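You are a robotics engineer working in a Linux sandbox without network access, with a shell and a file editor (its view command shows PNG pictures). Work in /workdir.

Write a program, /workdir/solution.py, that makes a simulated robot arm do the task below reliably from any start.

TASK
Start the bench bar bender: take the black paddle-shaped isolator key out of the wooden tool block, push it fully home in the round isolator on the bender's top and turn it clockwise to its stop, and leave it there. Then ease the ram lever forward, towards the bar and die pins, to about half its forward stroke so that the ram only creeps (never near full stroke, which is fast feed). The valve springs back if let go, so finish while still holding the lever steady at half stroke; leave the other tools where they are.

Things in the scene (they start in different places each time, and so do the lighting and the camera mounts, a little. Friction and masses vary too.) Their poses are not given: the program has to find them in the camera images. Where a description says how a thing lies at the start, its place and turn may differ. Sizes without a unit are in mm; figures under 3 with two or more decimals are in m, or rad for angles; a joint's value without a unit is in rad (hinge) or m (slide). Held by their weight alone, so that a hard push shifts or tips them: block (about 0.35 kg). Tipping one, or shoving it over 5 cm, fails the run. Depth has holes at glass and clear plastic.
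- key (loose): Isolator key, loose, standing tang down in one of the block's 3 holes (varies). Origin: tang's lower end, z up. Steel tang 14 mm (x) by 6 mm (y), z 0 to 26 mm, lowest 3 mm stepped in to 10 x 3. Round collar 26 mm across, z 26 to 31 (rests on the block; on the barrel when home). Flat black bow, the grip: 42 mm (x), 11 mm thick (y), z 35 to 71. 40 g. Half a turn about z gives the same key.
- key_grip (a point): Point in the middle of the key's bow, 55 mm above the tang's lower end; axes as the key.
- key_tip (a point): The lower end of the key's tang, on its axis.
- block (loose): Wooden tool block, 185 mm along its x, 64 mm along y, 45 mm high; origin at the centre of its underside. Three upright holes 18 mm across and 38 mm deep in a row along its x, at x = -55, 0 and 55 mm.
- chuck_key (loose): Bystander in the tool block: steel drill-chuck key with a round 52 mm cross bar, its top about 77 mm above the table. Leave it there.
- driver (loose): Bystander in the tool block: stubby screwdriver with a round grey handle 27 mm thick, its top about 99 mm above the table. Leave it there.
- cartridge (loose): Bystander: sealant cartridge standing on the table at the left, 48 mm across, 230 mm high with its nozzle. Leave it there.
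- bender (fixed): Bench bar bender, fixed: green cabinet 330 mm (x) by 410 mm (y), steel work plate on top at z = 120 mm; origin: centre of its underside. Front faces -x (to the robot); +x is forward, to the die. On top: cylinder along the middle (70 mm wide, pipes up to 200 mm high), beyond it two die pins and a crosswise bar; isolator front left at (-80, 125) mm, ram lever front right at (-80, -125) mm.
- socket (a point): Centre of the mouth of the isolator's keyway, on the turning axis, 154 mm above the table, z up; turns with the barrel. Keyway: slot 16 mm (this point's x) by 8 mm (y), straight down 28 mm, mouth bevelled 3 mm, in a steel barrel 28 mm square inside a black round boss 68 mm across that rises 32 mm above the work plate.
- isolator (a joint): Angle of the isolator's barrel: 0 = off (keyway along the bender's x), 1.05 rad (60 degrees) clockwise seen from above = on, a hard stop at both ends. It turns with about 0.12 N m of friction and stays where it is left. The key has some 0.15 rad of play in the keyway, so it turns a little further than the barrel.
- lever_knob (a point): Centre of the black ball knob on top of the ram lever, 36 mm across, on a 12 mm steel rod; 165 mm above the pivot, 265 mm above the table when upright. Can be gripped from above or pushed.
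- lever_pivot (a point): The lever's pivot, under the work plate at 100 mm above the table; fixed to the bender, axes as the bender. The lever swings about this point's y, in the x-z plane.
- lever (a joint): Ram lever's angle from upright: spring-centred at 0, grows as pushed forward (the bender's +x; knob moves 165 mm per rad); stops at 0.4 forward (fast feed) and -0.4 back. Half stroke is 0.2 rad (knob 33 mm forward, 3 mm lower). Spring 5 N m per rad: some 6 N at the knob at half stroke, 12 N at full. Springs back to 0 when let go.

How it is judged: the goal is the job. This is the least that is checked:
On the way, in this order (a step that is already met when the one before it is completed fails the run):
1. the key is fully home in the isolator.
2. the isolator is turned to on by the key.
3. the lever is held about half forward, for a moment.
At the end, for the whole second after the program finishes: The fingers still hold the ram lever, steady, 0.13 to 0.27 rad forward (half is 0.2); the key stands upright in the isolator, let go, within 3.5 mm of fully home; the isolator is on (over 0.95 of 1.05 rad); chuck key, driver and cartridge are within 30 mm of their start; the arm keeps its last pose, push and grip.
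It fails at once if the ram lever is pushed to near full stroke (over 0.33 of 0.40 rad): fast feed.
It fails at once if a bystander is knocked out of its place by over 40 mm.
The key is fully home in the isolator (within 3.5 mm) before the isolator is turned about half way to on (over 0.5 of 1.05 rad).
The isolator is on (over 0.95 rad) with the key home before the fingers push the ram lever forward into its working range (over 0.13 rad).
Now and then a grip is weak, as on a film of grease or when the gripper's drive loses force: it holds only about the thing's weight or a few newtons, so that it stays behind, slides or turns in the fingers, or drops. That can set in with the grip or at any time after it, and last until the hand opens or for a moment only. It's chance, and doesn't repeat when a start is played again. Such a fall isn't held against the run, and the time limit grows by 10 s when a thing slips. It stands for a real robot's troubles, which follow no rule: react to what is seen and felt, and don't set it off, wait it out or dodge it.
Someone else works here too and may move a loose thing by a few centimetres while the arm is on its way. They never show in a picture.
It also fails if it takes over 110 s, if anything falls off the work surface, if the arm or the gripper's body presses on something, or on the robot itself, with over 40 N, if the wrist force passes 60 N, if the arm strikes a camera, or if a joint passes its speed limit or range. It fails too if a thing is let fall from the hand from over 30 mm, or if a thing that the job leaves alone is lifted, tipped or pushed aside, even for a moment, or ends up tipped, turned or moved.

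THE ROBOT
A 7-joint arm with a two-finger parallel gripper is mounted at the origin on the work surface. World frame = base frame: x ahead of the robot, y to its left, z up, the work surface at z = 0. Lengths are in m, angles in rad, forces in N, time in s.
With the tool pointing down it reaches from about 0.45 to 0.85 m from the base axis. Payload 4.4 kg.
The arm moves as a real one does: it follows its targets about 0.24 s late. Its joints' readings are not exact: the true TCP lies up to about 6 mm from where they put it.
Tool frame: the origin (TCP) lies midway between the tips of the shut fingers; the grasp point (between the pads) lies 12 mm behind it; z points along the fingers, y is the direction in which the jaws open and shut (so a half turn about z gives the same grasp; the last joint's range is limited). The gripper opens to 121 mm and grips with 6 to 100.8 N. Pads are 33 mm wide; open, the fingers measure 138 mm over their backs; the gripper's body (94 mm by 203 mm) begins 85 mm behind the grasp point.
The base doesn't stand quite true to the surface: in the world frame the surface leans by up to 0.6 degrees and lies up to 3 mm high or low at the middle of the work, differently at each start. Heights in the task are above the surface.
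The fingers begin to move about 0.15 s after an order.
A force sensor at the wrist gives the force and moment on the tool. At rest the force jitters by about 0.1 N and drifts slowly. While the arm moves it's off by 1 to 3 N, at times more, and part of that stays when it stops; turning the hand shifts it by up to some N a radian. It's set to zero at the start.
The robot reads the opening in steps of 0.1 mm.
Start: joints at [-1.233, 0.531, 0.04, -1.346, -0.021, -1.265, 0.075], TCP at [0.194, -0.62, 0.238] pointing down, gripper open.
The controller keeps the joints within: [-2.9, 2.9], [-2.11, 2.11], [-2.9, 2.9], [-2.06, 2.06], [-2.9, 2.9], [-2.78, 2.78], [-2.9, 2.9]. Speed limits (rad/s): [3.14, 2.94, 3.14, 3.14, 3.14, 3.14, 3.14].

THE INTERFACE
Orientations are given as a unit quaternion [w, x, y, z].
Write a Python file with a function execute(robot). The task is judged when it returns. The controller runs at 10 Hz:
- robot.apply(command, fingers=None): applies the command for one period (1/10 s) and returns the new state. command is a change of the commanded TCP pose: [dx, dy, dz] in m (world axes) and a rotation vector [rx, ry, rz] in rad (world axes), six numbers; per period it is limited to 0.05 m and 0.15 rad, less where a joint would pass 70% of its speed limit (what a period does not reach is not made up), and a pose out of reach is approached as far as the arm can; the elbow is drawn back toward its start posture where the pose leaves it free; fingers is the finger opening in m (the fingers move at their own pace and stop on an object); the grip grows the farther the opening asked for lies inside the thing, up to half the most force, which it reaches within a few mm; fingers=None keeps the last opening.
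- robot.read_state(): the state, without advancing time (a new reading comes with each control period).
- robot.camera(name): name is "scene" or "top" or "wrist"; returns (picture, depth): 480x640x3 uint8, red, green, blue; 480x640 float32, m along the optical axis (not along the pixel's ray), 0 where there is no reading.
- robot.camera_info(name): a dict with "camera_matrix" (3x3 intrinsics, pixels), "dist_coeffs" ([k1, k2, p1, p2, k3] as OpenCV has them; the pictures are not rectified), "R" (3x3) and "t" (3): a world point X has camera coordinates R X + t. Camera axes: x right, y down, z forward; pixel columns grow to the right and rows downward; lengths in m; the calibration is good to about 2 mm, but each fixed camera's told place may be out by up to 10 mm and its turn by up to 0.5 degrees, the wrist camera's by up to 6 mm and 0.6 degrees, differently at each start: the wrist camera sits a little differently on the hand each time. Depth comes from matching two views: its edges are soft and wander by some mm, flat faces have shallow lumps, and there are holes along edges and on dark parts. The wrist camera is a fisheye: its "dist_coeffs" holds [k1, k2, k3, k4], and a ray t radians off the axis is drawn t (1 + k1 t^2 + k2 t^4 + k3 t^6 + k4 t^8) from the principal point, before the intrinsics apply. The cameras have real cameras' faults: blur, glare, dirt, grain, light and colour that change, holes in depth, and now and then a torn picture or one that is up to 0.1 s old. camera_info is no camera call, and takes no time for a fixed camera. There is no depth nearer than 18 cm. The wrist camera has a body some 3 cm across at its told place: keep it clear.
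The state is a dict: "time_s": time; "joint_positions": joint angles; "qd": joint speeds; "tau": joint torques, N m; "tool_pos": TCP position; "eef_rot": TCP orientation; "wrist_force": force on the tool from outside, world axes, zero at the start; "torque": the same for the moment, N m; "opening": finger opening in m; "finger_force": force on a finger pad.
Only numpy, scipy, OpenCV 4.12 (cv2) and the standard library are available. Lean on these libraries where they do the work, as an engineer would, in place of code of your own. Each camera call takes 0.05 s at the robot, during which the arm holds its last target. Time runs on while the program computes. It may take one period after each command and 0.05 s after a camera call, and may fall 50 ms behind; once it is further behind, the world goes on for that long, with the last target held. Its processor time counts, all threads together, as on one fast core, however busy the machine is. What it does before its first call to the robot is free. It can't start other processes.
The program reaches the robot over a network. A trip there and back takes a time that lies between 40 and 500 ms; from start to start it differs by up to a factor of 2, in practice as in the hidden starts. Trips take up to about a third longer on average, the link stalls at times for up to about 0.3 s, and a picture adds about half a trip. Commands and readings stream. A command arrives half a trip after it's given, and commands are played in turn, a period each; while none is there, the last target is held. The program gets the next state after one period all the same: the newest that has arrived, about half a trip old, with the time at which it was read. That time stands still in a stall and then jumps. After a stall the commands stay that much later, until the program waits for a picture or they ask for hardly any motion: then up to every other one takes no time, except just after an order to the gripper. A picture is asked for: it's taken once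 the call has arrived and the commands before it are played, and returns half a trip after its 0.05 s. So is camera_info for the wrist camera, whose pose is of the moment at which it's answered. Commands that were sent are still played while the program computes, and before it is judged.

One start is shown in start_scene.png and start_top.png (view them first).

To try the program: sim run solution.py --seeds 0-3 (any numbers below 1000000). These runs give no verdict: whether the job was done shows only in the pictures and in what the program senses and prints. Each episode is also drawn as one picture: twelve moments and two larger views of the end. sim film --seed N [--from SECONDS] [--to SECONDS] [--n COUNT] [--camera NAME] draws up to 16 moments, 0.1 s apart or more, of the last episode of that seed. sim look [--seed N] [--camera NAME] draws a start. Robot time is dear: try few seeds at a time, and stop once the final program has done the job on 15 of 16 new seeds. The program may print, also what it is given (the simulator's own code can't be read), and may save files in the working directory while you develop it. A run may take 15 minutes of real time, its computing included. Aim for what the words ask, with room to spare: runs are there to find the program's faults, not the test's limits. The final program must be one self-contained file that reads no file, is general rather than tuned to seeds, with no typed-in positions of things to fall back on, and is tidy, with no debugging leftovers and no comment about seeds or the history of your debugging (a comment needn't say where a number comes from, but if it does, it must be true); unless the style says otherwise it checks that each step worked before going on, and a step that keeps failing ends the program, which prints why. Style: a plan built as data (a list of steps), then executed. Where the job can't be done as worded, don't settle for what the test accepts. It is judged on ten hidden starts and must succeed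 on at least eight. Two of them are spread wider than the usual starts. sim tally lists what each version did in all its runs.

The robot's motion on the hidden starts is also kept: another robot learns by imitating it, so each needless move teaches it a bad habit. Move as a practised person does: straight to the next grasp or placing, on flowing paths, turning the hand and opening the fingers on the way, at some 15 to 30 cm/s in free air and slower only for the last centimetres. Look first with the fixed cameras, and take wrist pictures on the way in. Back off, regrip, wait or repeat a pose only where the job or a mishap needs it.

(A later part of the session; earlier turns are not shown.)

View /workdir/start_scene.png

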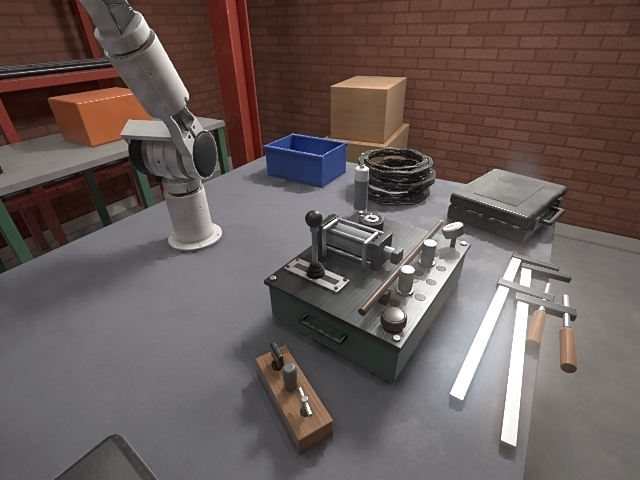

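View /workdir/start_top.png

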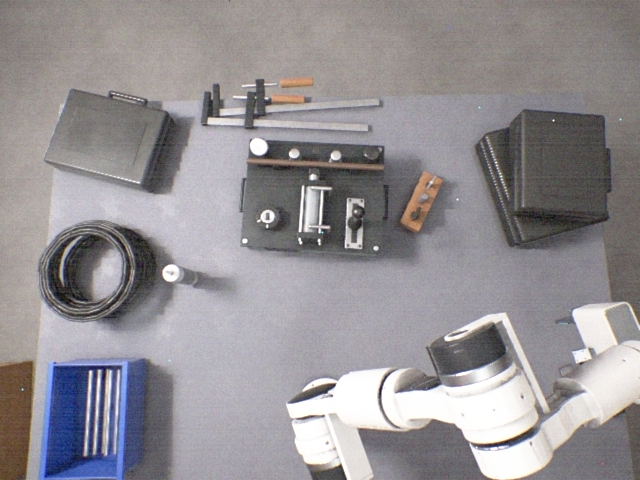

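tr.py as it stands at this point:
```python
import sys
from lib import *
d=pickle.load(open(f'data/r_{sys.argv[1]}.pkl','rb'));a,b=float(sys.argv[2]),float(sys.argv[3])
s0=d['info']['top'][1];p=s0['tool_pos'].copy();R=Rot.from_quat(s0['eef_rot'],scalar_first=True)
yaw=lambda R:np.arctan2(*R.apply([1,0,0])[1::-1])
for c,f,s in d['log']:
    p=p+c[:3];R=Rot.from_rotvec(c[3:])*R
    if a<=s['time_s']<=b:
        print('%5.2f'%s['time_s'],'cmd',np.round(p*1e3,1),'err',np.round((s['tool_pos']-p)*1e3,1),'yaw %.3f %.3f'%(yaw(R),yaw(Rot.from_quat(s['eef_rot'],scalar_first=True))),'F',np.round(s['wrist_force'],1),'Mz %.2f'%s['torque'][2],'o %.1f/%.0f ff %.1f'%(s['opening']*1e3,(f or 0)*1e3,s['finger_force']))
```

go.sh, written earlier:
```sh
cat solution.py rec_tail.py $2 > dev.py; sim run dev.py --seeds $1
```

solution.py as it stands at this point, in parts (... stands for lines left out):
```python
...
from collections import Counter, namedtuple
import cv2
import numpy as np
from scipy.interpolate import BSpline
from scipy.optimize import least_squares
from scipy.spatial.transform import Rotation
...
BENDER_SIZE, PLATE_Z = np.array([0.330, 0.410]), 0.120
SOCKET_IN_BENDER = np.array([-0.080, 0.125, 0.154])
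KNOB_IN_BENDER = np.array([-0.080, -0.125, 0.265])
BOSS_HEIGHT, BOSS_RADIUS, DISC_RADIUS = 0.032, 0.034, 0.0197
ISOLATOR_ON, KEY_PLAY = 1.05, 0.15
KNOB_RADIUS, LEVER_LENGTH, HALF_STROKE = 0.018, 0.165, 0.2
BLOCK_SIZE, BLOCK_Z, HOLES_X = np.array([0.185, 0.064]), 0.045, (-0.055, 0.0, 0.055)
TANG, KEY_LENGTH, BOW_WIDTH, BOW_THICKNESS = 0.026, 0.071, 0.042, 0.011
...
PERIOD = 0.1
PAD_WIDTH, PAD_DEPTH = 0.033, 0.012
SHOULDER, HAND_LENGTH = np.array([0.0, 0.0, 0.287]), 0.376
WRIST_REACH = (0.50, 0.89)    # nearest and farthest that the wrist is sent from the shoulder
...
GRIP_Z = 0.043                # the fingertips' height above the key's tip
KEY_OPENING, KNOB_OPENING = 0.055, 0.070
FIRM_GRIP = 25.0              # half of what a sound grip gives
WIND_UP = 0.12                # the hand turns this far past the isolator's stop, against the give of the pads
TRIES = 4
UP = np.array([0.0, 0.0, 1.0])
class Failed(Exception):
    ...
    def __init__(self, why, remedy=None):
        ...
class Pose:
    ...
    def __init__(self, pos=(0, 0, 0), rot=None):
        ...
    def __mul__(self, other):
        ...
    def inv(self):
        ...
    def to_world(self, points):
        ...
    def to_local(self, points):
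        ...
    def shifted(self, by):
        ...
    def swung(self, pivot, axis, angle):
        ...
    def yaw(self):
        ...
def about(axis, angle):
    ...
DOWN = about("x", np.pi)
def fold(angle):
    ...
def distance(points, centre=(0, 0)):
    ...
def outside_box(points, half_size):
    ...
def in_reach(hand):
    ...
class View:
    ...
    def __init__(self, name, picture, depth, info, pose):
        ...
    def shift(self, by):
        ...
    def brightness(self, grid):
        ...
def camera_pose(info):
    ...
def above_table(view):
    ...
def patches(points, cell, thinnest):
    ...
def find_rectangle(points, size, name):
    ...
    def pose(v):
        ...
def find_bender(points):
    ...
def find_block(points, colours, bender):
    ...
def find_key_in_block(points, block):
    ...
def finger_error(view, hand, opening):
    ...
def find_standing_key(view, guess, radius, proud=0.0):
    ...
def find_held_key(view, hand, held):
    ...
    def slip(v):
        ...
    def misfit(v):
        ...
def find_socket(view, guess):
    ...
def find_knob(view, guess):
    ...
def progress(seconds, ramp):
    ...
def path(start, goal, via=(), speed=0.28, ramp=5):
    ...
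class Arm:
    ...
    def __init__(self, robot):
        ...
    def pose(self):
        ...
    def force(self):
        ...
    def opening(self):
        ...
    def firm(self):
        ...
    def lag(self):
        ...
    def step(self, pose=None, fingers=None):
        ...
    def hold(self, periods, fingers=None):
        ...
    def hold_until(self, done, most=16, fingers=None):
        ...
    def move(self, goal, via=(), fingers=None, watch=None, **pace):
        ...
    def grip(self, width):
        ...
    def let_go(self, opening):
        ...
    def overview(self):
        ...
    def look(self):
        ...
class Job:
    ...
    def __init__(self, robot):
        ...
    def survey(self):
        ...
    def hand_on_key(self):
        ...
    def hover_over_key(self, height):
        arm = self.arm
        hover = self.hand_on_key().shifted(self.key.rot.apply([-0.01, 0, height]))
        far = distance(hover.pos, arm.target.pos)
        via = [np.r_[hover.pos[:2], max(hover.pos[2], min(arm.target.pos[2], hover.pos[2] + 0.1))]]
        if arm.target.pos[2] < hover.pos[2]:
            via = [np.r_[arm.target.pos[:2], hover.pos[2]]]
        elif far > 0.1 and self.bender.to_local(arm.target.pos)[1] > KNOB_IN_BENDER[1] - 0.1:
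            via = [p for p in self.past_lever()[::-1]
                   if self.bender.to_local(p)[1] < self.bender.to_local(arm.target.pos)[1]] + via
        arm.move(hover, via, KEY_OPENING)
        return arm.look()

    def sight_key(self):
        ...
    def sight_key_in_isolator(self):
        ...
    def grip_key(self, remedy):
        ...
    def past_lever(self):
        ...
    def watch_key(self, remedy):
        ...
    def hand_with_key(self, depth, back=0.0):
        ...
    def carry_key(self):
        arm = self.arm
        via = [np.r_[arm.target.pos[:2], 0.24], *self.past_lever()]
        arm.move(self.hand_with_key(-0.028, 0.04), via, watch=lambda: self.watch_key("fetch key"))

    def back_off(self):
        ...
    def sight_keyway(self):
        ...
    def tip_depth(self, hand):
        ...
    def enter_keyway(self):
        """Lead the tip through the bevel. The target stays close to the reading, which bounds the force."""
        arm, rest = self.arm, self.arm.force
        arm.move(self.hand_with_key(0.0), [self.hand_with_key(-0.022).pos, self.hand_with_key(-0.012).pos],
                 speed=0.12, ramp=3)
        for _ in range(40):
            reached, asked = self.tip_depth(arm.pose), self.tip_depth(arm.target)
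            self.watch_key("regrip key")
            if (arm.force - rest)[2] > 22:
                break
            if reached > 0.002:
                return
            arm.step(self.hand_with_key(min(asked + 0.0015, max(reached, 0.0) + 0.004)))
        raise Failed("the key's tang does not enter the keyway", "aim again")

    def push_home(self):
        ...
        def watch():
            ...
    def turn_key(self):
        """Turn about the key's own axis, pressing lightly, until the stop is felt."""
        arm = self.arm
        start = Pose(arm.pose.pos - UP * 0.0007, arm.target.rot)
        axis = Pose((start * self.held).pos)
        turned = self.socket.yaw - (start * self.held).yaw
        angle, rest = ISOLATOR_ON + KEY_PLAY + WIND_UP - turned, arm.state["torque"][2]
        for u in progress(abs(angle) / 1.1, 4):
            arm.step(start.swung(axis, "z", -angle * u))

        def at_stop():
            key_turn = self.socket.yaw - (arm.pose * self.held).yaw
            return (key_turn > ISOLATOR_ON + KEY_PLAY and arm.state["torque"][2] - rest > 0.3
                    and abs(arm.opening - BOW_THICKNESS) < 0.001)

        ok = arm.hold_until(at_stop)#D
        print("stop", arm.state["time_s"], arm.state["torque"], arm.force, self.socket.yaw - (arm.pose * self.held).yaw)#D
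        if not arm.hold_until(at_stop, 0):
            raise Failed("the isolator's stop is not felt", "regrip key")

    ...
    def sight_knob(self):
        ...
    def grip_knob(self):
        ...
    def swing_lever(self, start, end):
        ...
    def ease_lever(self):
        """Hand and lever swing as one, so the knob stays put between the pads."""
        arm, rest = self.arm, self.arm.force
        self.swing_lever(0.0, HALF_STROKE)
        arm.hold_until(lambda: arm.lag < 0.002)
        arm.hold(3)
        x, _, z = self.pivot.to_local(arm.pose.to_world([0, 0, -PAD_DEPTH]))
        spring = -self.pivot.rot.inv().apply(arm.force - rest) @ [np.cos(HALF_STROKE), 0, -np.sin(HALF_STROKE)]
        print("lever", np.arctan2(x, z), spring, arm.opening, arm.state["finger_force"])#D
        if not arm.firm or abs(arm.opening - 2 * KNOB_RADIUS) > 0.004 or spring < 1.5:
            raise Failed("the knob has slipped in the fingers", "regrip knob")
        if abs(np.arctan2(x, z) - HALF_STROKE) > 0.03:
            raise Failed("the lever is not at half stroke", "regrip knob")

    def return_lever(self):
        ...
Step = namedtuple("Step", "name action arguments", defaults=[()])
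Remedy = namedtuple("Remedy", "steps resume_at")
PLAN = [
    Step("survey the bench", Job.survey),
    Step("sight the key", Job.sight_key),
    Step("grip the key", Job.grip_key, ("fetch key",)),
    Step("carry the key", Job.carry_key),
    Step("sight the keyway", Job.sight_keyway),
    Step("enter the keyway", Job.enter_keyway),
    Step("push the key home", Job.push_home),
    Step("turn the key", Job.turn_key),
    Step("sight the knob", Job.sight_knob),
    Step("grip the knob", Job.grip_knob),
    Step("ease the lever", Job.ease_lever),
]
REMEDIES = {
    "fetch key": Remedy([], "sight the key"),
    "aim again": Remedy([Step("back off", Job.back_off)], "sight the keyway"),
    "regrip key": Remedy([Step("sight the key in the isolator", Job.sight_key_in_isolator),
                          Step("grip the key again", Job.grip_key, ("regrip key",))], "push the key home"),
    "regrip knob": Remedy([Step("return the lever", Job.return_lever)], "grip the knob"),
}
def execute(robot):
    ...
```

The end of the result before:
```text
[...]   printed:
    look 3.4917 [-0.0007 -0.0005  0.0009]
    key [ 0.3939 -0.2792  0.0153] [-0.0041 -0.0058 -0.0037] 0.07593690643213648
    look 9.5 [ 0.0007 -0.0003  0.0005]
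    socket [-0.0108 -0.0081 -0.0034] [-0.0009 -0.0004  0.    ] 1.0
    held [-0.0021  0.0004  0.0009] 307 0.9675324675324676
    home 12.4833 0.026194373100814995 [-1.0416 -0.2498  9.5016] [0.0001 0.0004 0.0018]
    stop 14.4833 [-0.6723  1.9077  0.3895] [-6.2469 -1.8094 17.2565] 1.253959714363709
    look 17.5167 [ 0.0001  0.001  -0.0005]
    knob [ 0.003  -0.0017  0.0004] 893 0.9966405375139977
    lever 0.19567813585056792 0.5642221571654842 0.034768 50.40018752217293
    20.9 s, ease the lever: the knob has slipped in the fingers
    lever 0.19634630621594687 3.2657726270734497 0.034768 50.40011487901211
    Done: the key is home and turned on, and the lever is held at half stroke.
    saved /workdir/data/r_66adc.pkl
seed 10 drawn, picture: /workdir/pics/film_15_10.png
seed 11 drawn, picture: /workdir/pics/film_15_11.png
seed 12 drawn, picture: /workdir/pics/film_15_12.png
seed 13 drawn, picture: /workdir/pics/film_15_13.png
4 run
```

```bash
cd /workdir; python3 tr.py 66adc 17.5 28 | cut -c1-130; python3 tr.py 6cbef 9.5 15.6
```

View /workdir/pics/film_15_13.png

```text
17.60 cmd [544.9   9.7 299.4] err [0.  0.  1.7] yaw -1.674 -1.673 F [0.3 0.5 0.1] Mz -0.00 o 70.0/70 ff 0.0
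17.65 cmd [545.2   9.3 293. ] err [-0.4  0.3  8. ] yaw -1.674 -1.673 F [0.1 0.5 0.4] Mz -0.01 o 70.0/70 ff 0.0
17.82 cmd [545.9   8.7 281.1] err [-1.   0.7 19.8] yaw -1.674 -1.673 F [ 0.   0.2 -0. ] Mz -0.02 o 70.0/70 ff 0.0
17.92 cmd [546.6   8.  268.3] err [-1.7  1.3 32.5] yaw -1.674 -1.674 F [-0.1  0.2  0.3] Mz -0.00 o 70.0/70 ff 0.0
18.00 cmd [547.3   7.4 256.4] err [-2.3  1.9 43.6] yaw -1.675 -1.674 F [-0.   0.5  0.4] Mz 0.00 o 70.0/70 ff 0.0
18.06 cmd [547.7   7.1 250.1] err [-2.5  2.2 48.7] yaw -1.675 -1.674 F [0.5 0.1 1.4] Mz -0.00 o 70.0/70 ff 0.0
18.22 cmd [547.7   7.  249.2] err [-1.8  1.6 38.8] yaw -1.675 -1.674 F [-0.5 -0.1 -0.1] Mz -0.01 o 70.0/70 ff 0.0
18.32 cmd [547.7   7.  249.2] err [-1.4  1.  27.6] yaw -1.675 -1.675 F [ 0.   1.4 -0.9] Mz -0.01 o 70.0/70 ff 0.0
18.43 cmd [547.7   7.  249.2] err [-1.1  0.4 16.3] yaw -1.675 -1.675 F [ 1.5  1.  -1.2] Mz -0.02 o 70.0/0 ff 0.0
18.50 cmd [547.7   7.  249.2] err [-0.7  0.  10.6] yaw -1.675 -1.675 F [ 0.9 -0.3 -1.4] Mz -0.01 o 70.0/0 ff 0.0
18.62 cmd [547.7   7.  249.2] err [-0.4 -0.1  4.8] yaw -1.675 -1.675 F [ 0.5  0.3 -0.9] Mz -0.02 o 70.0/0 ff 0.0
18.71 cmd [547.7   7.  249.2] err [-0.2 -0.3  2.7] yaw -1.675 -1.675 F [ 0.4  0.3 -0.7] Mz -0.01 o 70.0/0 ff 0.0
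18.81 cmd [547.7   7.  249.2] err [ 0.  -0.3  1.6] yaw -1.675 -1.675 F [0.5 0.1 0.3] Mz -0.01 o 66.5/0 ff 0.0
18.92 cmd [547.7   7.  249.2] err [ 0.1 -0.3  0.9] yaw -1.675 -1.675 F [ 0.5  0.3 -0.3] Mz -0.01 o 50.8/0 ff 0.0
19.02 cmd [547.7   7.  249.2] err [ 0.1 -0.3  0.5] yaw -1.675 -1.675 F [-1.7  0.7  2.1] Mz -0.01 o 34.8/0 ff 45.0
19.12 cmd [547.8   7.  249.2] err [-0.  -0.3  0.5] yaw -1.675 -1.675 F [ 0.6  0.3 -0.7] Mz -0.01 o 34.8/0 ff 50.4
19.18 cmd [549.    6.9 249.2] err [-1.3 -0.2  0.5] yaw -1.675 -1.675 F [ 0.7  0.2 -1.4] Mz -0.01 o 34.8/0 ff 50.4
19.32 cmd [551.7   6.6 249.1] err [-4.   0.1  0.6] yaw -1.675 -1.675 F [ 0.9  0.1 -1.9] Mz -0.00 o 34.8/0 ff 50.4
19.43 cmd [555.3   6.2 249. ] err [-7.6  0.4  0.7] yaw -1.675 -1.675 F [ 0.7  0.2 -2.8] Mz 0.00 o 34.8/0 ff 50.4
19.52 cmd [559.1   5.8 248.8] err [-11.3   0.8   0.9] yaw -1.675 -1.675 F [ 0.1  0.2 -0.9] Mz 0.00 o 34.8/0 ff 50.4
19.62 cmd [562.9   5.4 248.4] err [-15.    1.2   1.3] yaw -1.675 -1.675 F [ 1.4  0.1 -8.7] Mz -0.01 o 34.8/0 ff 50.4
19.72 cmd [566.7   5.  248. ] err [-17.7   1.5   1.8] yaw -1.675 -1.675 F [  1.2  -0.7 -11.1] Mz 0.01 o 34.8/0 ff 50.4
19.82 cmd [570.4   4.7 247.5] err [-19.    1.6   2.2] yaw -1.675 -1.675 F [ 0.5  0.9 -9.9] Mz 0.00 o 34.8/0 ff 50.4
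19.88 cmd [574.1   4.3 246.9] err [-20.4   1.9   2.7] yaw -1.675 -1.675 F [-0.1  1.8 -8.7] Mz -0.03 o 34.8/0 ff 50.4
19.98 cmd [576.6   4.  246.4] err [-19.8   1.8   3. ] yaw -1.675 -1.675 F [ 0.5  2.3 -5.9] Mz -0.04 o 34.8/0 ff 50.4
20.12 cmd [577.8   3.9 246.2] err [-15.8   1.5   2.7] yaw -1.675 -1.675 F [-3.3  1.3 -5.4] Mz -0.03 o 34.8/0 ff 50.4
20.18 cmd [577.9   3.9 246.1] err [-13.8   1.3   2.5] yaw -1.675 -1.675 F [-2.9  0.5 -4.3] Mz -0.01 o 34.8/0 ff 50.4
20.31 cmd [577.9   3.9 246.1] err [-9.   0.9  1.8] yaw -1.675 -1.675 F [-3.2  0.9 -4.1] Mz 0.00 o 34.8/0 ff 50.4
20.42 cmd [577.9   3.9 246.1] err [-5.4  0.6  1.2] yaw -1.675 -1.675 F [-2.5 -0.2 -1.4] Mz -0.05 o 34.8/0 ff 50.4
20.50 cmd [577.9   3.9 246.1] err [-3.2  0.4  0.8] yaw -1.675 -1.675 F [-2.3  2.1  0. ] Mz -0.06 o 34.8/0 ff 50.4
20.60 cmd [577.9   3.9 246.1] err [-1.7  0.2  0.5] yaw -1.675 -1.675 F [-3.3  2.2 -1.2] Mz -0.08 o 34.8/0 ff 50.4
20.70 cmd [577.9   3.9 246.1] err [-1.   0.2  0.4] yaw -1.675 -1.675 F [-3.9  2.3 -4.1] Mz -0.09 o 34.8/0 ff 50.4
20.78 cmd [577.9   3.9 246.1] err [-0.9  0.1  0.4] yaw -1.675 -1.675 F [-4.1  2.3 -6.3] Mz -0.09 o 34.8/0 ff 50.4
20.92 cmd [577.9   3.9 246.1] err [-0.7  0.1  0.4] yaw -1.675 -1.675 F [-4.   2.2 -7.5] Mz -0.10 o 34.8/0 ff 50.4
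21.02 cmd [577.8   3.9 246.2] err [-0.5  0.1  0.3] yaw -1.675 -1.675 F [-3.7  2.4 -5.8] Mz -0.11 o 34.8/0 ff 50.4
21.09 cmd [576.6   4.  246.4] err [ 0.7 -0.   0. ] yaw -1.675 -1.675 F [-3.9  2.3 -4.4] Mz -0.10 o 34.8/0 ff 50.4
21.22 cmd [574.1   4.3 246.9] err [ 3.5 -0.3 -0.5] yaw -1.675 -1.675 F [-4.2  2.7 -4.1] Mz -0.11 o 34.8/0 ff 50.4
21.32 cmd [570.4   4.7 247.5] err [ 7.2 -0.7 -1. ] yaw -1.675 -1.675 F [-5.   2.6 -6.7] Mz -0.09 o 34.8/0 ff 50.4
21.42 cmd [566.7   5.  248. ] err [10.8 -1.1 -1.6] yaw -1.675 -1.675 F [-4.   2.4 -6. ] Mz -0.10 o 34.8/0 ff 50.4
21.51 cmd [562.9   5.4 248.4] err [14.3 -1.4 -2. ] yaw -1.675 -1.675 F [-3.7  2.4 -4.4] Mz -0.11 o 34.8/0 ff 50.4
21.51 cmd [559.1   5.8 248.8] err [18.1 -1.8 -2.3] yaw -1.675 -1.675 F [-3.7  2.4 -4.4] Mz -0.11 o 34.8/0 ff 50.4
21.51 cmd [555.3   6.2 249. ] err [21.9 -2.2 -2.5] yaw -1.675 -1.675 F [-3.7  2.4 -4.4] Mz -0.11 o 34.8/0 ff 50.4
21.82 cmd [551.7   6.6 249.1] err [18.7 -2.  -1.3] yaw -1.675 -1.675 F [ -3.8   2.8 -10.1] Mz -0.06 o 34.8/0 ff 50.4
21.91 cmd [549.    6.9 249.2] err [19.2 -2.1 -1. ] yaw -1.675 -1.675 F [ -3.6   2.2 -15.4] Mz -0.04 o 34.8/0 ff 50.4
22.00 cmd [547.8   7.  249.2] err [19.3 -2.1 -0.9] yaw -1.675 -1.675 F [-2.3  2.7 -9.1] Mz -0.07 o 34.8/0 ff 50.4
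22.11 cmd [547.7   7.  249.2] err [17.9 -2.  -0.7] yaw -1.675 -1.675 F [-2.3  2.5 -3.6] Mz -0.07 o 34.8/0 ff 50.4
22.17 cmd [547.7   7.  249.2] err [16.3 -1.8 -0.5] yaw -1.675 -1.675 F [-2.2  2.7 -5.7] Mz -0.06 o 34.8/0 ff 50.4
22.30 cmd [547.7   7.  249.2] err [11.7 -1.4 -0. ] yaw -1.675 -1.675 F [-1.8  2.1 -9. ] Mz -0.03 o 34.8/0 ff 50.4
22.42 cmd [547.7   7.  249.2] err [ 7.6 -1.1  0.3] yaw -1.675 -1.675 F [ -1.7   2.5 -11.5] Mz -0.02 o 34.8/70 ff 50.4
22.52 cmd [547.7   7.  249.2] err [ 4.3 -0.8  0.5] yaw -1.675 -1.675 F [ -0.7   2.4 -14.6] Mz -0.00 o 34.8/70 ff 50.4
22.61 cmd [547.7   7.  249.2] err [ 2.2 -0.6  0.6] yaw -1.675 -1.675 F [  0.1   1.5 -16.8] Mz -0.01 o 34.8/70 ff 50.4
22.72 cmd [547.7   7.  249.2] err [ 1.  -0.4  0.6] yaw -1.675 -1.675 F [  0.9   2.  -16.1] Mz -0.02 o 34.8/70 ff 50.4
22.81 cmd [547.7   7.  249.2] err [ 0.6 -0.4  0.6] yaw -1.675 -1.675 F [  0.2   1.9 -14.2] Mz -0.01 o 34.8/70 ff 50.4
22.91 cmd [547.7   7.  249.2] err [ 1.2 -1.2  1.4] yaw -1.675 -1.675 F [ 0.6 -0.5 -0.4] Mz -0.01 o 41.4/70 ff 0.0
23.02 cmd [547.7   7.  249.2] err [ 1.7 -1.5  2.4] yaw -1.675 -1.675 F [0.1 0.6 0. ] Mz -0.01 o 58.0/70 ff 0.0
23.07 cmd [547.7   7.  249.2] err [ 1.6 -1.5  2.3] yaw -1.675 -1.675 F [ 0.7  0.8 -0.4] Mz -0.01 o 65.3/70 ff 0.0
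23.07 cmd [547.7   7.  249.2] err [ 1.6 -1.5  2.3] yaw -1.675 -1.675 F [ 0.7  0.8 -0.4] Mz -0.01 o 65.3/70 ff 0.0
23.29 cmd [547.7   7.  249.2] err [ 0.4 -1.4  1.4] yaw -1.675 -1.676 F [ 0.3  0.  -0.1] Mz -0.01 o 70.0/70 ff 0.0
23.42 cmd [547.7   7.  249.2] err [ 0.2 -0.9  1.1] yaw -1.675 -1.675 F [ 0.2  0.1 -0.3] Mz -0.01 o 70.0/70 ff 0.0
23.52 cmd [547.7   7.  249.2] err [ 0.2 -0.4  1. ] yaw -1.675 -1.675 F [0.1 0.3 0.4] Mz -0.01 o 70.0/70 ff 0.0
23.62 cmd [547.7   7.  249.2] err [ 0.1 -0.1  0.9] yaw -1.675 -1.674 F [0.5 0.3 0. ] Mz -0.01 o 70.0/70 ff 0.0
23.71 cmd [547.7   7.  249.2] err [ 0.1 -0.1  0.8] yaw -1.675 -1.674 F [0.5 0.1 0. ] Mz -0.01 o 70.0/0 ff 0.0
23.71 cmd [547.7   7.  249.2] err [ 0.1 -0.1  0.8] yaw -1.675 -1.674 F [0.5 0.1 0. ] Mz -0.01 o 70.0/0 ff 0.0
23.93 cmd [547.7   7.  249.2] err [ 0.  -0.2  0.7] yaw -1.675 -1.675 F [0. 0. 0.] Mz -0.01 o 70.0/0 ff 0.0
24.02 cmd [547.7   7.  249.2] err [ 0.  -0.3  0.7] yaw -1.675 -1.675 F [0.4 0.1 0. ] Mz -0.00 o 70.0/0 ff 0.0
24.12 cmd [547.7   7.  249.2] err [ 0.  -0.3  0.7] yaw -1.675 -1.675 F [-0.   0.3 -0.2] Mz -0.01 o 70.0/0 ff 0.0
24.18 cmd [547.7   7.  249.2] err [ 0.  -0.3  0.6] yaw -1.675 -1.675 F [ 0.1  0.1 -0.1] Mz -0.00 o 68.8/0 ff 0.0
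24.30 cmd [547.7   7.  249.2] err [ 0.  -0.3  0.6] yaw -1.675 -1.675 F [ 0.1  0.3 -0.1] Mz -0.00 o 53.4/0 ff 0.0
24.38 cmd [547.7   7.  249.2] err [ 0.  -0.3  0.6] yaw -1.675 -1.675 F [ 0.1  0.3 -0.1] Mz -0.00 o 40.0/0 ff 0.0
24.51 cmd [547.7   7.  249.2] err [ 0.1 -0.2  0.6] yaw -1.675 -1.675 F [0.3 0.  1.3] Mz 0.00 o 34.8/0 ff 50.4
24.62 cmd [547.8   7.  249.2] err [-0.1 -0.2  0.6] yaw -1.675 -1.675 F [0.3 0.2 1.4] Mz -0.00 o 34.8/0 ff 50.4
24.70 cmd [549.    6.9 249.2] err [-1.2 -0.1  0.6] yaw -1.675 -1.675 F [0.1 0.1 1.6] Mz -0.01 o 34.8/0 ff 50.4
24.82 cmd [551.7   6.6 249.1] err [-3.8  0.1  0.7] yaw -1.675 -1.675 F [0.2 0.1 0.8] Mz -0.01 o 34.8/0 ff 50.4
24.92 cmd [555.3   6.2 249. ] err [-7.5  0.5  0.8] yaw -1.675 -1.675 F [0.2 0.4 0.3] Mz -0.02 o 34.8/0 ff 50.4
25.01 cmd [559.1   5.8 248.8] err [-11.3   0.9   1. ] yaw -1.675 -1.675 F [0.1 0.6 0.9] Mz -0.01 o 34.8/0 ff 50.4
25.07 cmd [562.9   5.4 248.4] err [-15.1   1.3   1.4] yaw -1.675 -1.675 F [ 0.5  1.4 -3.3] Mz -0.02 o 34.8/0 ff 50.4
25.22 cmd [566.7   5.  248. ] err [-17.6   1.6   1.8] yaw -1.675 -1.675 F [ 0.4  1.1 -7. ] Mz -0.06 o 34.8/0 ff 50.4
25.30 cmd [570.4   4.7 247.5] err [-19.3   1.8   2.3] yaw -1.675 -1.675 F [ 0.9  1.4 -5.9] Mz -0.06 o 34.8/0 ff 50.4
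25.42 cmd [574.1   4.3 246.9] err [-19.2   1.8   2.7] yaw -1.675 -1.675 F [-0.4  1.3 -3.6] Mz -0.05 o 34.8/0 ff 50.4
25.52 cmd [576.6   4.  246.4] err [-18.2   1.8   2.9] yaw -1.675 -1.675 F [-1.4  0.4 -1.6] Mz -0.04 o 34.8/0 ff 50.4
25.62 cmd [577.8   3.9 246.2] err [-15.8   1.5   2.8] yaw -1.675 -1.675 F [-1.4  1.2 -2.8] Mz -0.06 o 34.8/0 ff 50.4
25.73 cmd [577.9   3.9 246.1] err [-11.9   1.2   2.4] yaw -1.675 -1.675 F [-1.3  2.2 -0.7] Mz -0.07 o 34.8/0 ff 50.4
25.81 cmd [577.9   3.9 246.1] err [-8.9  0.9  1.9] yaw -1.675 -1.675 F [-1.5  1.5  1.3] Mz -0.07 o 34.8/0 ff 50.4
25.92 cmd [577.9   3.9 246.1] err [-5.3  0.7  1.3] yaw -1.675 -1.675 F [-2.4  1.8  3. ] Mz -0.04 o 34.8/0 ff 50.4
26.02 cmd [577.9   3.9 246.1] err [-2.8  0.4  0.8] yaw -1.675 -1.675 F [-3.1  2.5  4.3] Mz -0.10 o 34.8/0 ff 50.4
26.10 cmd [577.9   3.9 246.1] err [-1.5  0.3  0.6] yaw -1.675 -1.675 F [-3.3  2.8  2.9] Mz -0.14 o 34.8/0 ff 50.4
26.22 cmd [577.9   3.9 246.1] err [-0.9  0.2  0.5] yaw -1.675 -1.675 F [-3.   3.  -0.2] Mz -0.16 o 34.8/0 ff 50.4
26.32 cmd [577.9   3.9 246.1] err [-0.7  0.2  0.4] yaw -1.675 -1.675 F [-3.4  3.2 -2.7] Mz -0.15 o 34.8/0 ff 50.4
26.41 cmd [577.9   3.9 246.1] err [-0.6  0.2  0.4] yaw -1.675 -1.675 F [-3.7  3.7 -3.7] Mz -0.17 o 34.8/0 ff 50.4
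 9.68 cmd [467.9 227.6 224.6] err [-0.9 -0.2  0.7] yaw -0.187 -0.188 F [ 0.4 -0.  -0.5] Mz 0.00 o 10.8/0 ff 50.4
 9.79 cmd [473.5 227.  222.5] err [-6.5  0.7  2.6] yaw -0.187 -0.187 F [ 0.4  0.1 -0.1] Mz -0.00 o 10.8/0 ff 50.4
 9.89 cmd [483.9 225.7 218.4] err [-16.8   1.9   6.6] yaw -0.187 -0.187 F [ 0.   0.1 -0.1] Mz 0.00 o 10.8/0 ff 50.4
 9.98 cmd [494.9 224.4 213.9] err [-27.5   3.2  11. ] yaw -0.188 -0.187 F [0.1 0.3 0.1] Mz 0.00 o 10.8/0 ff 50.4
10.09 cmd [505.7 223.1 209. ] err [-36.4   4.3  15.4] yaw -0.188 -0.187 F [1.  0.2 0.7] Mz 0.01 o 10.8/0 ff 50.4
10.18 cmd [515.6 222.  202.5] err [-43.4   5.1  20.8] yaw -0.188 -0.187 F [-0.2  0.1  0.6] Mz -0.01 o 10.8/0 ff 50.4
10.29 cmd [516.  221.9 191.4] err [-36.    4.8  28.9] yaw -0.188 -0.186 F [ 0.5 -0.4 -0.2] Mz -0.00 o 10.8/0 ff 50.4
10.37 cmd [516.  221.9 185.4] err [-29.3   4.4  31.9] yaw -0.188 -0.186 F [-0.3  0.2 -1.5] Mz 0.01 o 10.8/0 ff 50.4
10.47 cmd [516.  221.9 184.6] err [-19.4   3.2  28. ] yaw -0.188 -0.186 F [ 1.5  1.5 -0.8] Mz -0.00 o 10.8/0 ff 50.4
10.57 cmd [516.  221.9 183.1] err [-9.8  1.8 23.5] yaw -0.188 -0.188 F [ 2.3  0.6 -0.4] Mz -0.00 o 10.8/0 ff 50.4
10.68 cmd [516.  221.9 181.6] err [-3.6  0.  15.6] yaw -0.188 -0.189 F [ 0.2  0.5 -0.1] Mz -0.00 o 10.8/0 ff 50.4
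10.78 cmd [516.  221.9 180.6] err [-0.9 -0.6 10.5] yaw -0.188 -0.190 F [-0.1 -0.3 -1.6] Mz 0.01 o 10.8/0 ff 50.4
10.88 cmd [516.  221.9 180.6] err [-0.2 -0.6  7.2] yaw -0.188 -0.189 F [ 0.2  0.1 -0.5] Mz 0.00 o 10.8/0 ff 50.4
10.99 cmd [516.  221.9 180.6] err [ 0.  -0.2  4.6] yaw -0.188 -0.188 F [ 0.9  0.3 -0.5] Mz 0.01 o 10.8/0 ff 50.4
11.06 cmd [516.  221.9 180.6] err [ 0.1 -0.1  3.5] yaw -0.188 -0.188 F [ 0.4 -0.3 -0.2] Mz -0.00 o 10.8/0 ff 50.4
11.19 cmd [516.  221.9 179.4] err [-0.   0.   2.8] yaw -0.188 -0.188 F [ 0.4  0.4 -0.5] Mz -0.00 o 10.8/0 ff 50.4
11.28 cmd [516.  221.9 178.8] err [-0.3 -0.1  2.5] yaw -0.188 -0.188 F [ 0.7 -0.2 -0.4] Mz 0.00 o 10.8/0 ff 50.4
11.39 cmd [516.  221.9 175.4] err [-0.8 -0.3  5.2] yaw -0.188 -0.188 F [ 0.2 -0.  -0.4] Mz 0.00 o 10.8/0 ff 50.4
11.47 cmd [516.  221.9 171.5] err [-0.7 -0.3  8.9] yaw -0.188 -0.188 F [ 0.5  0.1 -0.3] Mz -0.00 o 10.8/0 ff 50.4
11.59 cmd [516.  221.9 167.5] err [-0.4 -0.2 12.3] yaw -0.188 -0.188 F [ 0.3 -0.1 -0.7] Mz 0.00 o 10.8/0 ff 50.4
11.67 cmd [516.  221.9 163.6] err [-0.2 -0.1 15.6] yaw -0.188 -0.188 F [ 0.4 -0.2 -0.6] Mz 0.00 o 10.8/0 ff 50.4
11.78 cmd [516.  221.9 160.2] err [ 0.6  0.3 17.3] yaw -0.188 -0.188 F [ 1.  -0.2  0.6] Mz 0.00 o 10.8/0 ff 50.4
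11.89 cmd [516.  221.9 159.6] err [ 0.6  0.2 14.2] yaw -0.188 -0.188 F [ 0.2 -0.3  0. ] Mz 0.01 o 10.8/0 ff 50.4
11.99 cmd [516.  221.9 158.6] err [ 0.2  0.2 11.3] yaw -0.188 -0.188 F [ 0.5  1.3 -0.2] Mz 0.01 o 10.8/0 ff 50.4
12.09 cmd [516.  221.9 157.6] err [0.1 0.1 8.4] yaw -0.188 -0.188 F [0.6 0.2 0.2] Mz -0.00 o 10.8/0 ff 50.4
12.18 cmd [516.  221.9 157.6] err [-0.1  0.   5.6] yaw -0.188 -0.188 F [ 0.2  0.7 -0.5] Mz 0.00 o 10.8/0 ff 50.4
12.29 cmd [516.  221.9 157.6] err [-0.1 -0.   3.2] yaw -0.188 -0.188 F [ 0.4 -0.1 -0.3] Mz 0.01 o 10.8/0 ff 50.4
12.37 cmd [516.  221.9 157.6] err [-0.1 -0.   2.3] yaw -0.188 -0.188 F [ 0.4 -0.1 -0. ] Mz -0.00 o 10.8/0 ff 50.4
12.48 cmd [516.  221.9 157.2] err [ 0.  -0.   2.4] yaw -0.188 -0.187 F [-1.9  0.5 14.9] Mz -0.01 o 10.8/0 ff 50.4
12.58 cmd [516.1 222.3 158.2] err [-0.1 -0.4  1.4] yaw -0.192 -0.187 F [-2.7  0.1 17.3] Mz -0.02 o 10.8/0 ff 50.4
12.68 cmd [516.1 222.3 158.2] err [-0.2 -0.4  1.4] yaw -0.226 -0.187 F [-3.1  0.  18.5] Mz -0.02 o 10.8/0 ff 50.4
12.78 cmd [516.2 222.2 158.2] err [-0.1 -0.3  1.3] yaw -0.302 -0.187 F [-3.6  0.  20.3] Mz -0.01 o 10.8/0 ff 50.4
12.88 cmd [516.2 222.1 158.2] err [ 0.  -0.2  1.3] yaw -0.408 -0.188 F [-2.2 -0.1 18.2] Mz 0.01 o 10.8/0 ff 50.4
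12.99 cmd [516.2 222.  158.2] err [0.5 0.  1.4] yaw -0.518 -0.196 F [-0.9 -0.5 14.3] Mz 0.02 o 10.8/0 ff 50.4
13.08 cmd [516.1 221.8 158.2] err [0.6 0.1 1.4] yaw -0.628 -0.220 F [-2.8 -1.5 15.6] Mz 0.06 o 10.8/0 ff 50.4
13.11 cmd [516.1 221.7 158.2] err [0.6 0.1 1.4] yaw -0.738 -0.231 F [-3.4 -1.9 16.8] Mz 0.08 o 10.8/0 ff 50.4
13.29 cmd [516.1 221.6 158.2] err [ 0.3 -0.6  1.4] yaw -0.848 -0.361 F [-4.1 -2.7 17.2] Mz 0.14 o 10.8/0 ff 50.4
13.38 cmd [516.  221.5 158.2] err [ 0.4 -0.6  1.4] yaw -0.958 -0.440 F [-3.4 -2.3 16.6] Mz 0.17 o 10.8/0 ff 50.4
13.49 cmd [515.9 221.4 158.2] err [ 0.4 -0.6  1.4] yaw -1.068 -0.560 F [-4.3 -3.4 18.1] Mz 0.17 o 10.8/0 ff 50.4
13.59 cmd [515.9 221.3 158.2] err [ 0.4 -0.7  1.4] yaw -1.178 -0.668 F [-4.7 -2.6 18.5] Mz 0.16 o 10.8/0 ff 50.4
13.68 cmd [515.8 221.2 158.2] err [ 0.4 -0.7  1.4] yaw -1.288 -0.758 F [-4.3 -2.2 17.8] Mz 0.17 o 10.8/0 ff 50.4
13.77 cmd [515.7 221.1 158.2] err [ 0.4 -0.8  1.4] yaw -1.394 -0.858 F [-4.8 -1.6 18.6] Mz 0.18 o 10.8/0 ff 50.4
13.89 cmd [515.6 221.1 158.2] err [ 0.3 -0.9  1.4] yaw -1.470 -0.996 F [-3.5 -2.4 18.2] Mz 0.17 o 10.8/0 ff 50.4
13.97 cmd [515.6 221.1 158.2] err [ 0.2 -1.   1.4] yaw -1.504 -1.087 F [-3.8 -2.2 18. ] Mz 0.18 o 10.8/0 ff 50.4
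14.08 cmd [515.6 221.1 158.2] err [ 0.  -1.   1.4] yaw -1.508 -1.206 F [-6.3 -1.3 19.3] Mz 0.17 o 10.8/0 ff 50.4
14.18 cmd [515.6 221.1 158.2] err [-0.1 -1.2  1.4] yaw -1.508 -1.309 F [-5.8 -2.9 18.9] Mz 0.18 o 10.8/0 ff 50.4
14.29 cmd [515.6 221.1 158.2] err [-0.2 -1.2  1.4] yaw -1.508 -1.399 F [-6.  -1.6 19.7] Mz 0.15 o 10.8/0 ff 50.4
14.39 cmd [515.6 221.1 158.2] err [-0.3 -1.2  1.4] yaw -1.508 -1.452 F [-5.4 -1.8 18.8] Mz 0.39 o 10.8/0 ff 50.4
14.49 cmd [515.6 221.1 158.2] err [-0.4 -1.   1.5] yaw -1.508 -1.480 F [-5.1 -2.3 18.4] Mz 0.53 o 10.8/70 ff 50.5
14.58 cmd [515.6 221.1 158.2] err [-0.4 -0.9  1.4] yaw -1.508 -1.494 F [-6.8 -3.  20.2] Mz 0.64 o 10.8/70 ff 50.5
14.69 cmd [515.6 221.1 158.2] err [-0.4 -0.9  1.4] yaw -1.508 -1.500 F [-5.8 -2.4 19.4] Mz 0.69 o 10.8/70 ff 50.5
14.78 cmd [515.6 221.1 158.8] err [-0.4 -0.9  0.8] yaw -1.508 -1.502 F [-5.3 -2.7 19.1] Mz 0.71 o 10.8/70 ff 50.5
14.88 cmd [515.6 221.  164.4] err [-0.1  0.3 -6. ] yaw -1.512 -1.507 F [-0.2  0.8  0.4] Mz -0.00 o 21.0/70 ff 0.0
14.98 cmd [515.4 220.4 177.8] err [ -0.3   1.  -20.1] yaw -1.522 -1.507 F [-0.   0.2  0.2] Mz 0.01 o 38.2/70 ff 0.0
15.08 cmd [514.9 217.8 198.9] err [  0.3   3.4 -41.1] yaw -1.537 -1.507 F [-0.3 -0.   0.3] Mz -0.01 o 54.6/70 ff 0.0
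15.11 cmd [513.7 211.5 224.2] err [  1.6   9.6 -66.3] yaw -1.556 -1.508 F [-0.1 -0.1  0.1] Mz -0.00 o 58.6/70 ff 0.0
15.28 cmd [511.6 200.5 248.5] err [  3.1  20.  -86.1] yaw -1.575 -1.512 F [-0.8 -0.6 -1. ] Mz -0.00 o 69.6/70 ff 0.0
15.36 cmd [508.4 184.3 269.6] err [   6.2   35.9 -100.7] yaw -1.595 -1.517 F [-0.9  0.9 -1.3] Mz 0.00 o 70.0/70 ff 0.0
15.48 cmd [504.4 163.6 286. ] err [  11.    55.6 -100. ] yaw -1.614 -1.528 F [-0.7 -0.1 -0.8] Mz -0.00 o 70.0/70 ff 0.0
15.57 cmd [499.8 139.7 297.3] err [ 15.1  77.4 -97.8] yaw -1.634 -1.537 F [ 0.1  0.4 -0.1] Mz 0.01 o 70.0/70 ff 0.0
```

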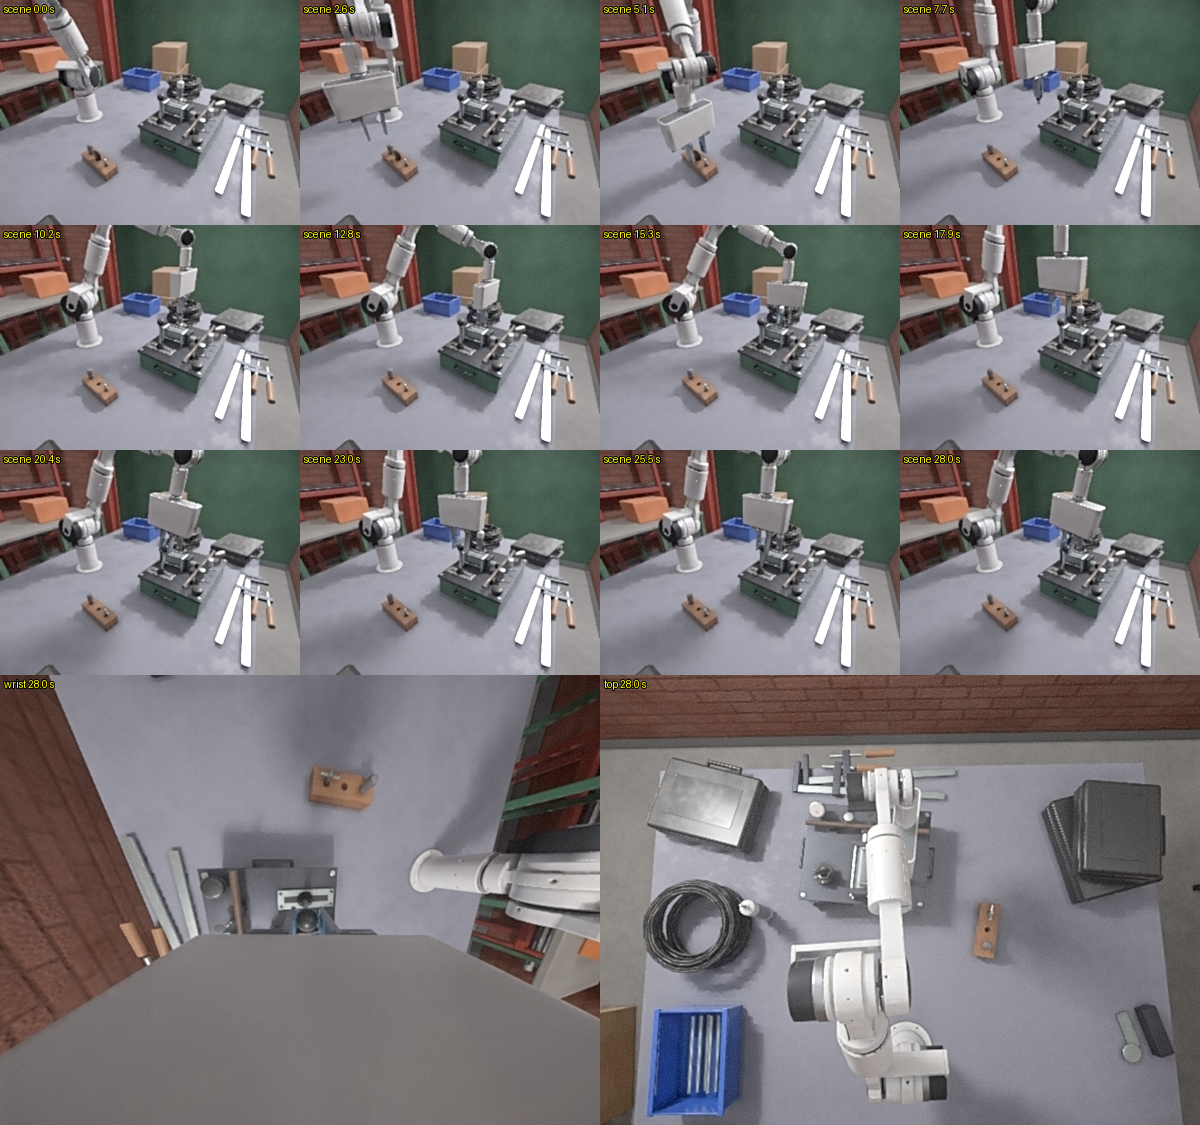

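```bash
cd /workdir; python3 - <<'E'
s=open('solution.py').read()
s=s.replace("""        arm, rest = self.arm, self.arm.force
        self.swing_lever""","""        arm = self.arm
        self.swing_lever""")
s=s.replace("""        spring = -self.pivot.rot.inv().apply(arm.force - rest) @ [np.cos(HALF_STROKE), 0, -np.sin(HALF_STROKE)]
""","").replace("np.arctan2(x, z), spring,","np.arctan2(x, z), arm.force,").replace(" or spring < 1.5","")
s=s.replace("Pose(arm.pose.pos - UP * 0.0007, arm.target.rot)","Pose(arm.pose.pos, arm.target.rot)")
open('solution.py','w').write(s)
s=open('rec_tail.py').read()
s=s.replace("    finally:\n","""    finally:
        r.camera('wrist')
        weak=[(round(x[2]['time_s'],1),round(x[2]['finger_force'],1),round(x[2]['opening']*1e3,1)) for i,x in enumerate(r.log) if i>12 and all(y[1]==0 for y in r.log[i-12:i+1]) and x[2]['finger_force']<45]
        print('weak',weak[:3],len(weak))
""")
open('rec_tail.py','w').write(s)
E
sh go.sh 20-27 | grep -v -E "^    (look|knob)|drawn|printed"
```

```text
seed 20: ran (24.12 s, 0.68 s of it while the program computed)
  peaks (forces smoothed over 0.04 s; joint_speed as a share of its limit): {'wrist_N': 24.18, 'joint_speed': 0.31}
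    key [ 0.4559 -0.3731  0.0145] [ 0.0023  0.0142 -0.0045] -0.047072534141602076
    socket [ 0.0008  0.0106 -0.0073] [-0.0002 -0.      0.    ] 1.0
    held [-0.0017 -0.0026 -0.0123] 194 0.9692307692307692
    home 13.2667 0.02543376406094218 [-2.6052 -5.8221 13.8548] [ 0.     -0.0003  0.0016]
    stop 15.3583 [-1.719   0.4055  0.4855] [-1.5035 -5.5399 10.9122] 1.2847081635791486
    lever 0.1944939798355923 [-4.679   1.8787 -0.1635] 0.034768 50.39972126483917
    Done: the key is home and turned on, and the lever is held at half stroke.
    weak [(6.8, 3.4, 11.0)] 1
    saved /workdir/data/r_161fc.pkl
seed 21: ran (23.61 s, 0.28 s of it while the program computed)
  peaks (forces smoothed over 0.04 s; joint_speed as a share of its limit): {'wrist_N': 20.0, 'joint_speed': 0.32}
    key [ 0.5553 -0.291   0.0142] [-0.0073 -0.0048 -0.0048] 0.08177667611259049
    socket [-0.0103 -0.0077 -0.0074] [-0.0012 -0.0002  0.    ] 1.0
    held [-0.0006  0.0007  0.0104] 306 0.9609120521172638
    home 13.0083 0.02519719538616106 [-2.2933  0.9437 11.9285] [0.0001 0.0003 0.0018]
    stop 15.0083 [-0.5207  1.2005  0.3535] [-3.0223 -1.3199 11.3142] 1.2605808999175832
    lever 0.19498503903375314 [-5.0345  2.1143 -4.0678] 0.034768 50.40018908679485
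    Done: the key is home and turned on, and the lever is held at half stroke.
    weak [] 0
    saved /workdir/data/r_fa3df.pkl
seed 22: ran (25.19 s, 0.45 s of it while the program computed)
  peaks (forces smoothed over 0.04 s; joint_speed as a share of its limit): {'wrist_N': 19.98, 'joint_speed': 0.32}
    key [ 0.5677 -0.3145  0.0108] [ 0.0113  0.0072 -0.0082] -0.08343667187981388
    socket [ 0.0038  0.0057 -0.0081] [-0.0004 -0.0003  0.    ] 1.0
    held [-0.0026  0.0007  0.006 ] 256 0.9844357976653697
    home 14.0167 0.026004271765185438 [-2.8446 -3.0132 15.064 ] [-0.      0.0001  0.0014]
    stop 16.1 [-1.3247  1.6047  0.43  ] [-5.7377 -5.1608 14.9631] 1.2639950338662707
    lever 0.19452339585220538 [-5.4054  1.4555 -2.1833] 0.034768 50.400205850601196
    Done: the key is home and turned on, and the lever is held at half stroke.
    weak [] 0
    saved /workdir/data/r_1ad26.pkl
seed 23: ran (25.12 s, 0.54 s of it while the program computed)
  peaks (forces smoothed over 0.04 s; joint_speed as a share of its limit): {'wrist_N': 19.3, 'joint_speed': 0.32}
    key [ 0.6419 -0.1791  0.0146] [ 0.0056  0.0135 -0.0044] -0.004266875258890579
    socket [-0.007   0.0085 -0.0061] [-0.0007 -0.0001  0.    ] 1.0
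    held [-0.0014  0.0011  0.0048] 261 0.9694656488549618
    home 14.2 0.02541051703900496 [-3.913   0.5449 11.3279] [0.0001 0.0003 0.0019]
    stop 16.3167 [-0.5042  0.6228  0.4261] [-2.459  -1.7869  8.6281] 1.2640097630113063
    lever 0.19488697815086406 [-4.6969  2.7652  0.0662] 0.034768 50.40007397532463
    Done: the key is home and turned on, and the lever is held at half stroke.
    weak [] 0
    saved /workdir/data/r_47567.pkl
seed 24: ran (23.22 s, 0.33 s of it while the program computed)
  peaks (forces smoothed over 0.04 s; joint_speed as a share of its limit): {'wrist_N': 22.19, 'joint_speed': 0.32}
    key [ 0.5981 -0.2889  0.0104] [ 0.0083 -0.0064 -0.0086] -0.018886964993926725
    socket [ 0.0054 -0.0088 -0.004 ] [-0.0004 -0.0001  0.    ] 0.9791666666666666
    held [-0.0022  0.0006  0.0015] 291 0.9726027397260274
    home 12.8833 0.026148600596897414 [-3.2829 -5.2208 16.1297] [ 0.0001 -0.0005  0.0014]
    stop 14.875 [-1.4016  1.9825  0.4931] [-7.2758 -5.839  17.8146] 1.2826566222751077
    lever 0.19361475686227306 [-5.2831  2.2047  0.5231] 0.034768 50.40008068084717
    Done: the key is home and turned on, and the lever is held at half stroke.
    weak [] 0
    saved /workdir/data/r_a0abf.pkl
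seed 25: ran (23.99 s, 0.61 s of it while the program computed)
  peaks (forces smoothed over 0.04 s; joint_speed as a share of its limit): {'wrist_N': 15.08, 'joint_speed': 0.26}
    key [ 0.328  -0.2983  0.0144] [ 0.0117  0.0062 -0.0046] 0.1146607048000523
    socket [ 0.0099  0.0061 -0.0069] [-0.0012 -0.0005  0.    ] 1.0
    held [-0.0044  0.0006  0.0119] 207 0.9038461538461539
    home 13.4583 0.026194356565276106 [-1.4927 -1.2216  9.7391] [-0.0001  0.      0.0016]
    stop 15.4583 [-0.4554  0.8106  0.4461] [-2.0491 -2.6144  9.7155] 1.273441780523957
    lever 0.19399196040924252 [-5.8871 -0.0953 -6.0962] 0.034768 50.40006838738918
    Done: the key is home and turned on, and the lever is held at half stroke.
    weak [] 0
    saved /workdir/data/r_ff617.pkl
seed 26: ran (22.77 s, 0.42 s of it while the program computed)
  peaks (forces smoothed over 0.04 s; joint_speed as a share of its limit): {'wrist_N': 23.48, 'joint_speed': 0.32}
    key [ 0.5551 -0.3694  0.0102] [ 0.0171  0.0004 -0.0088] -0.03929139003553317
    socket [ 0.0091 -0.0002 -0.0091] [-0.0001 -0.0003  0.    ] 1.0
    held [-0.0011  0.0013  0.0123] 332 0.984984984984985
    home 12.475 0.02540761762472815 [-0.5048 -4.781   7.7828] [ 0.0002 -0.0001  0.0016]
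    stop 14.5 [-1.5503  1.1763  0.3128] [-4.3208 -5.9596 14.2241] 1.2569506004128954
    lever 0.19387767939061343 [-5.554   0.5386 -2.4247] 0.034768 50.39991170167923
    Done: the key is home and turned on, and the lever is held at half stroke.
    weak [] 0
    saved /workdir/data/r_3c8ec.pkl
seed 27: ran (22.77 s, 0.42 s of it while the program computed)
  peaks (forces smoothed over 0.04 s; joint_speed as a share of its limit): {'wrist_N': 21.2, 'joint_speed': 0.31}
    key [ 0.5674 -0.3317  0.0113] [-0.0071  0.0077 -0.0077] -0.08273370671158276
    socket [-0.0074  0.0073 -0.0038] [-0.0007 -0.0002  0.    ] 1.0
    held [-0.0019  0.0011 -0.0027] 293 0.9727891156462585
    home 12.3417 0.02534055337839855 [-2.6472  0.9555 12.4328] [0.     0.0005 0.0017]
    stop 14.3417 [-0.4227  1.3676  0.4338] [-4.966  -1.9821 13.324 ] 1.285471835057796
    lever 0.19401407566877488 [-5.6198  0.1312 -2.0603] 0.034768 50.3999961912632
    Done: the key is home and turned on, and the lever is held at half stroke.
    weak [] 0
    saved /workdir/data/r_2b614.pkl
8 run
```

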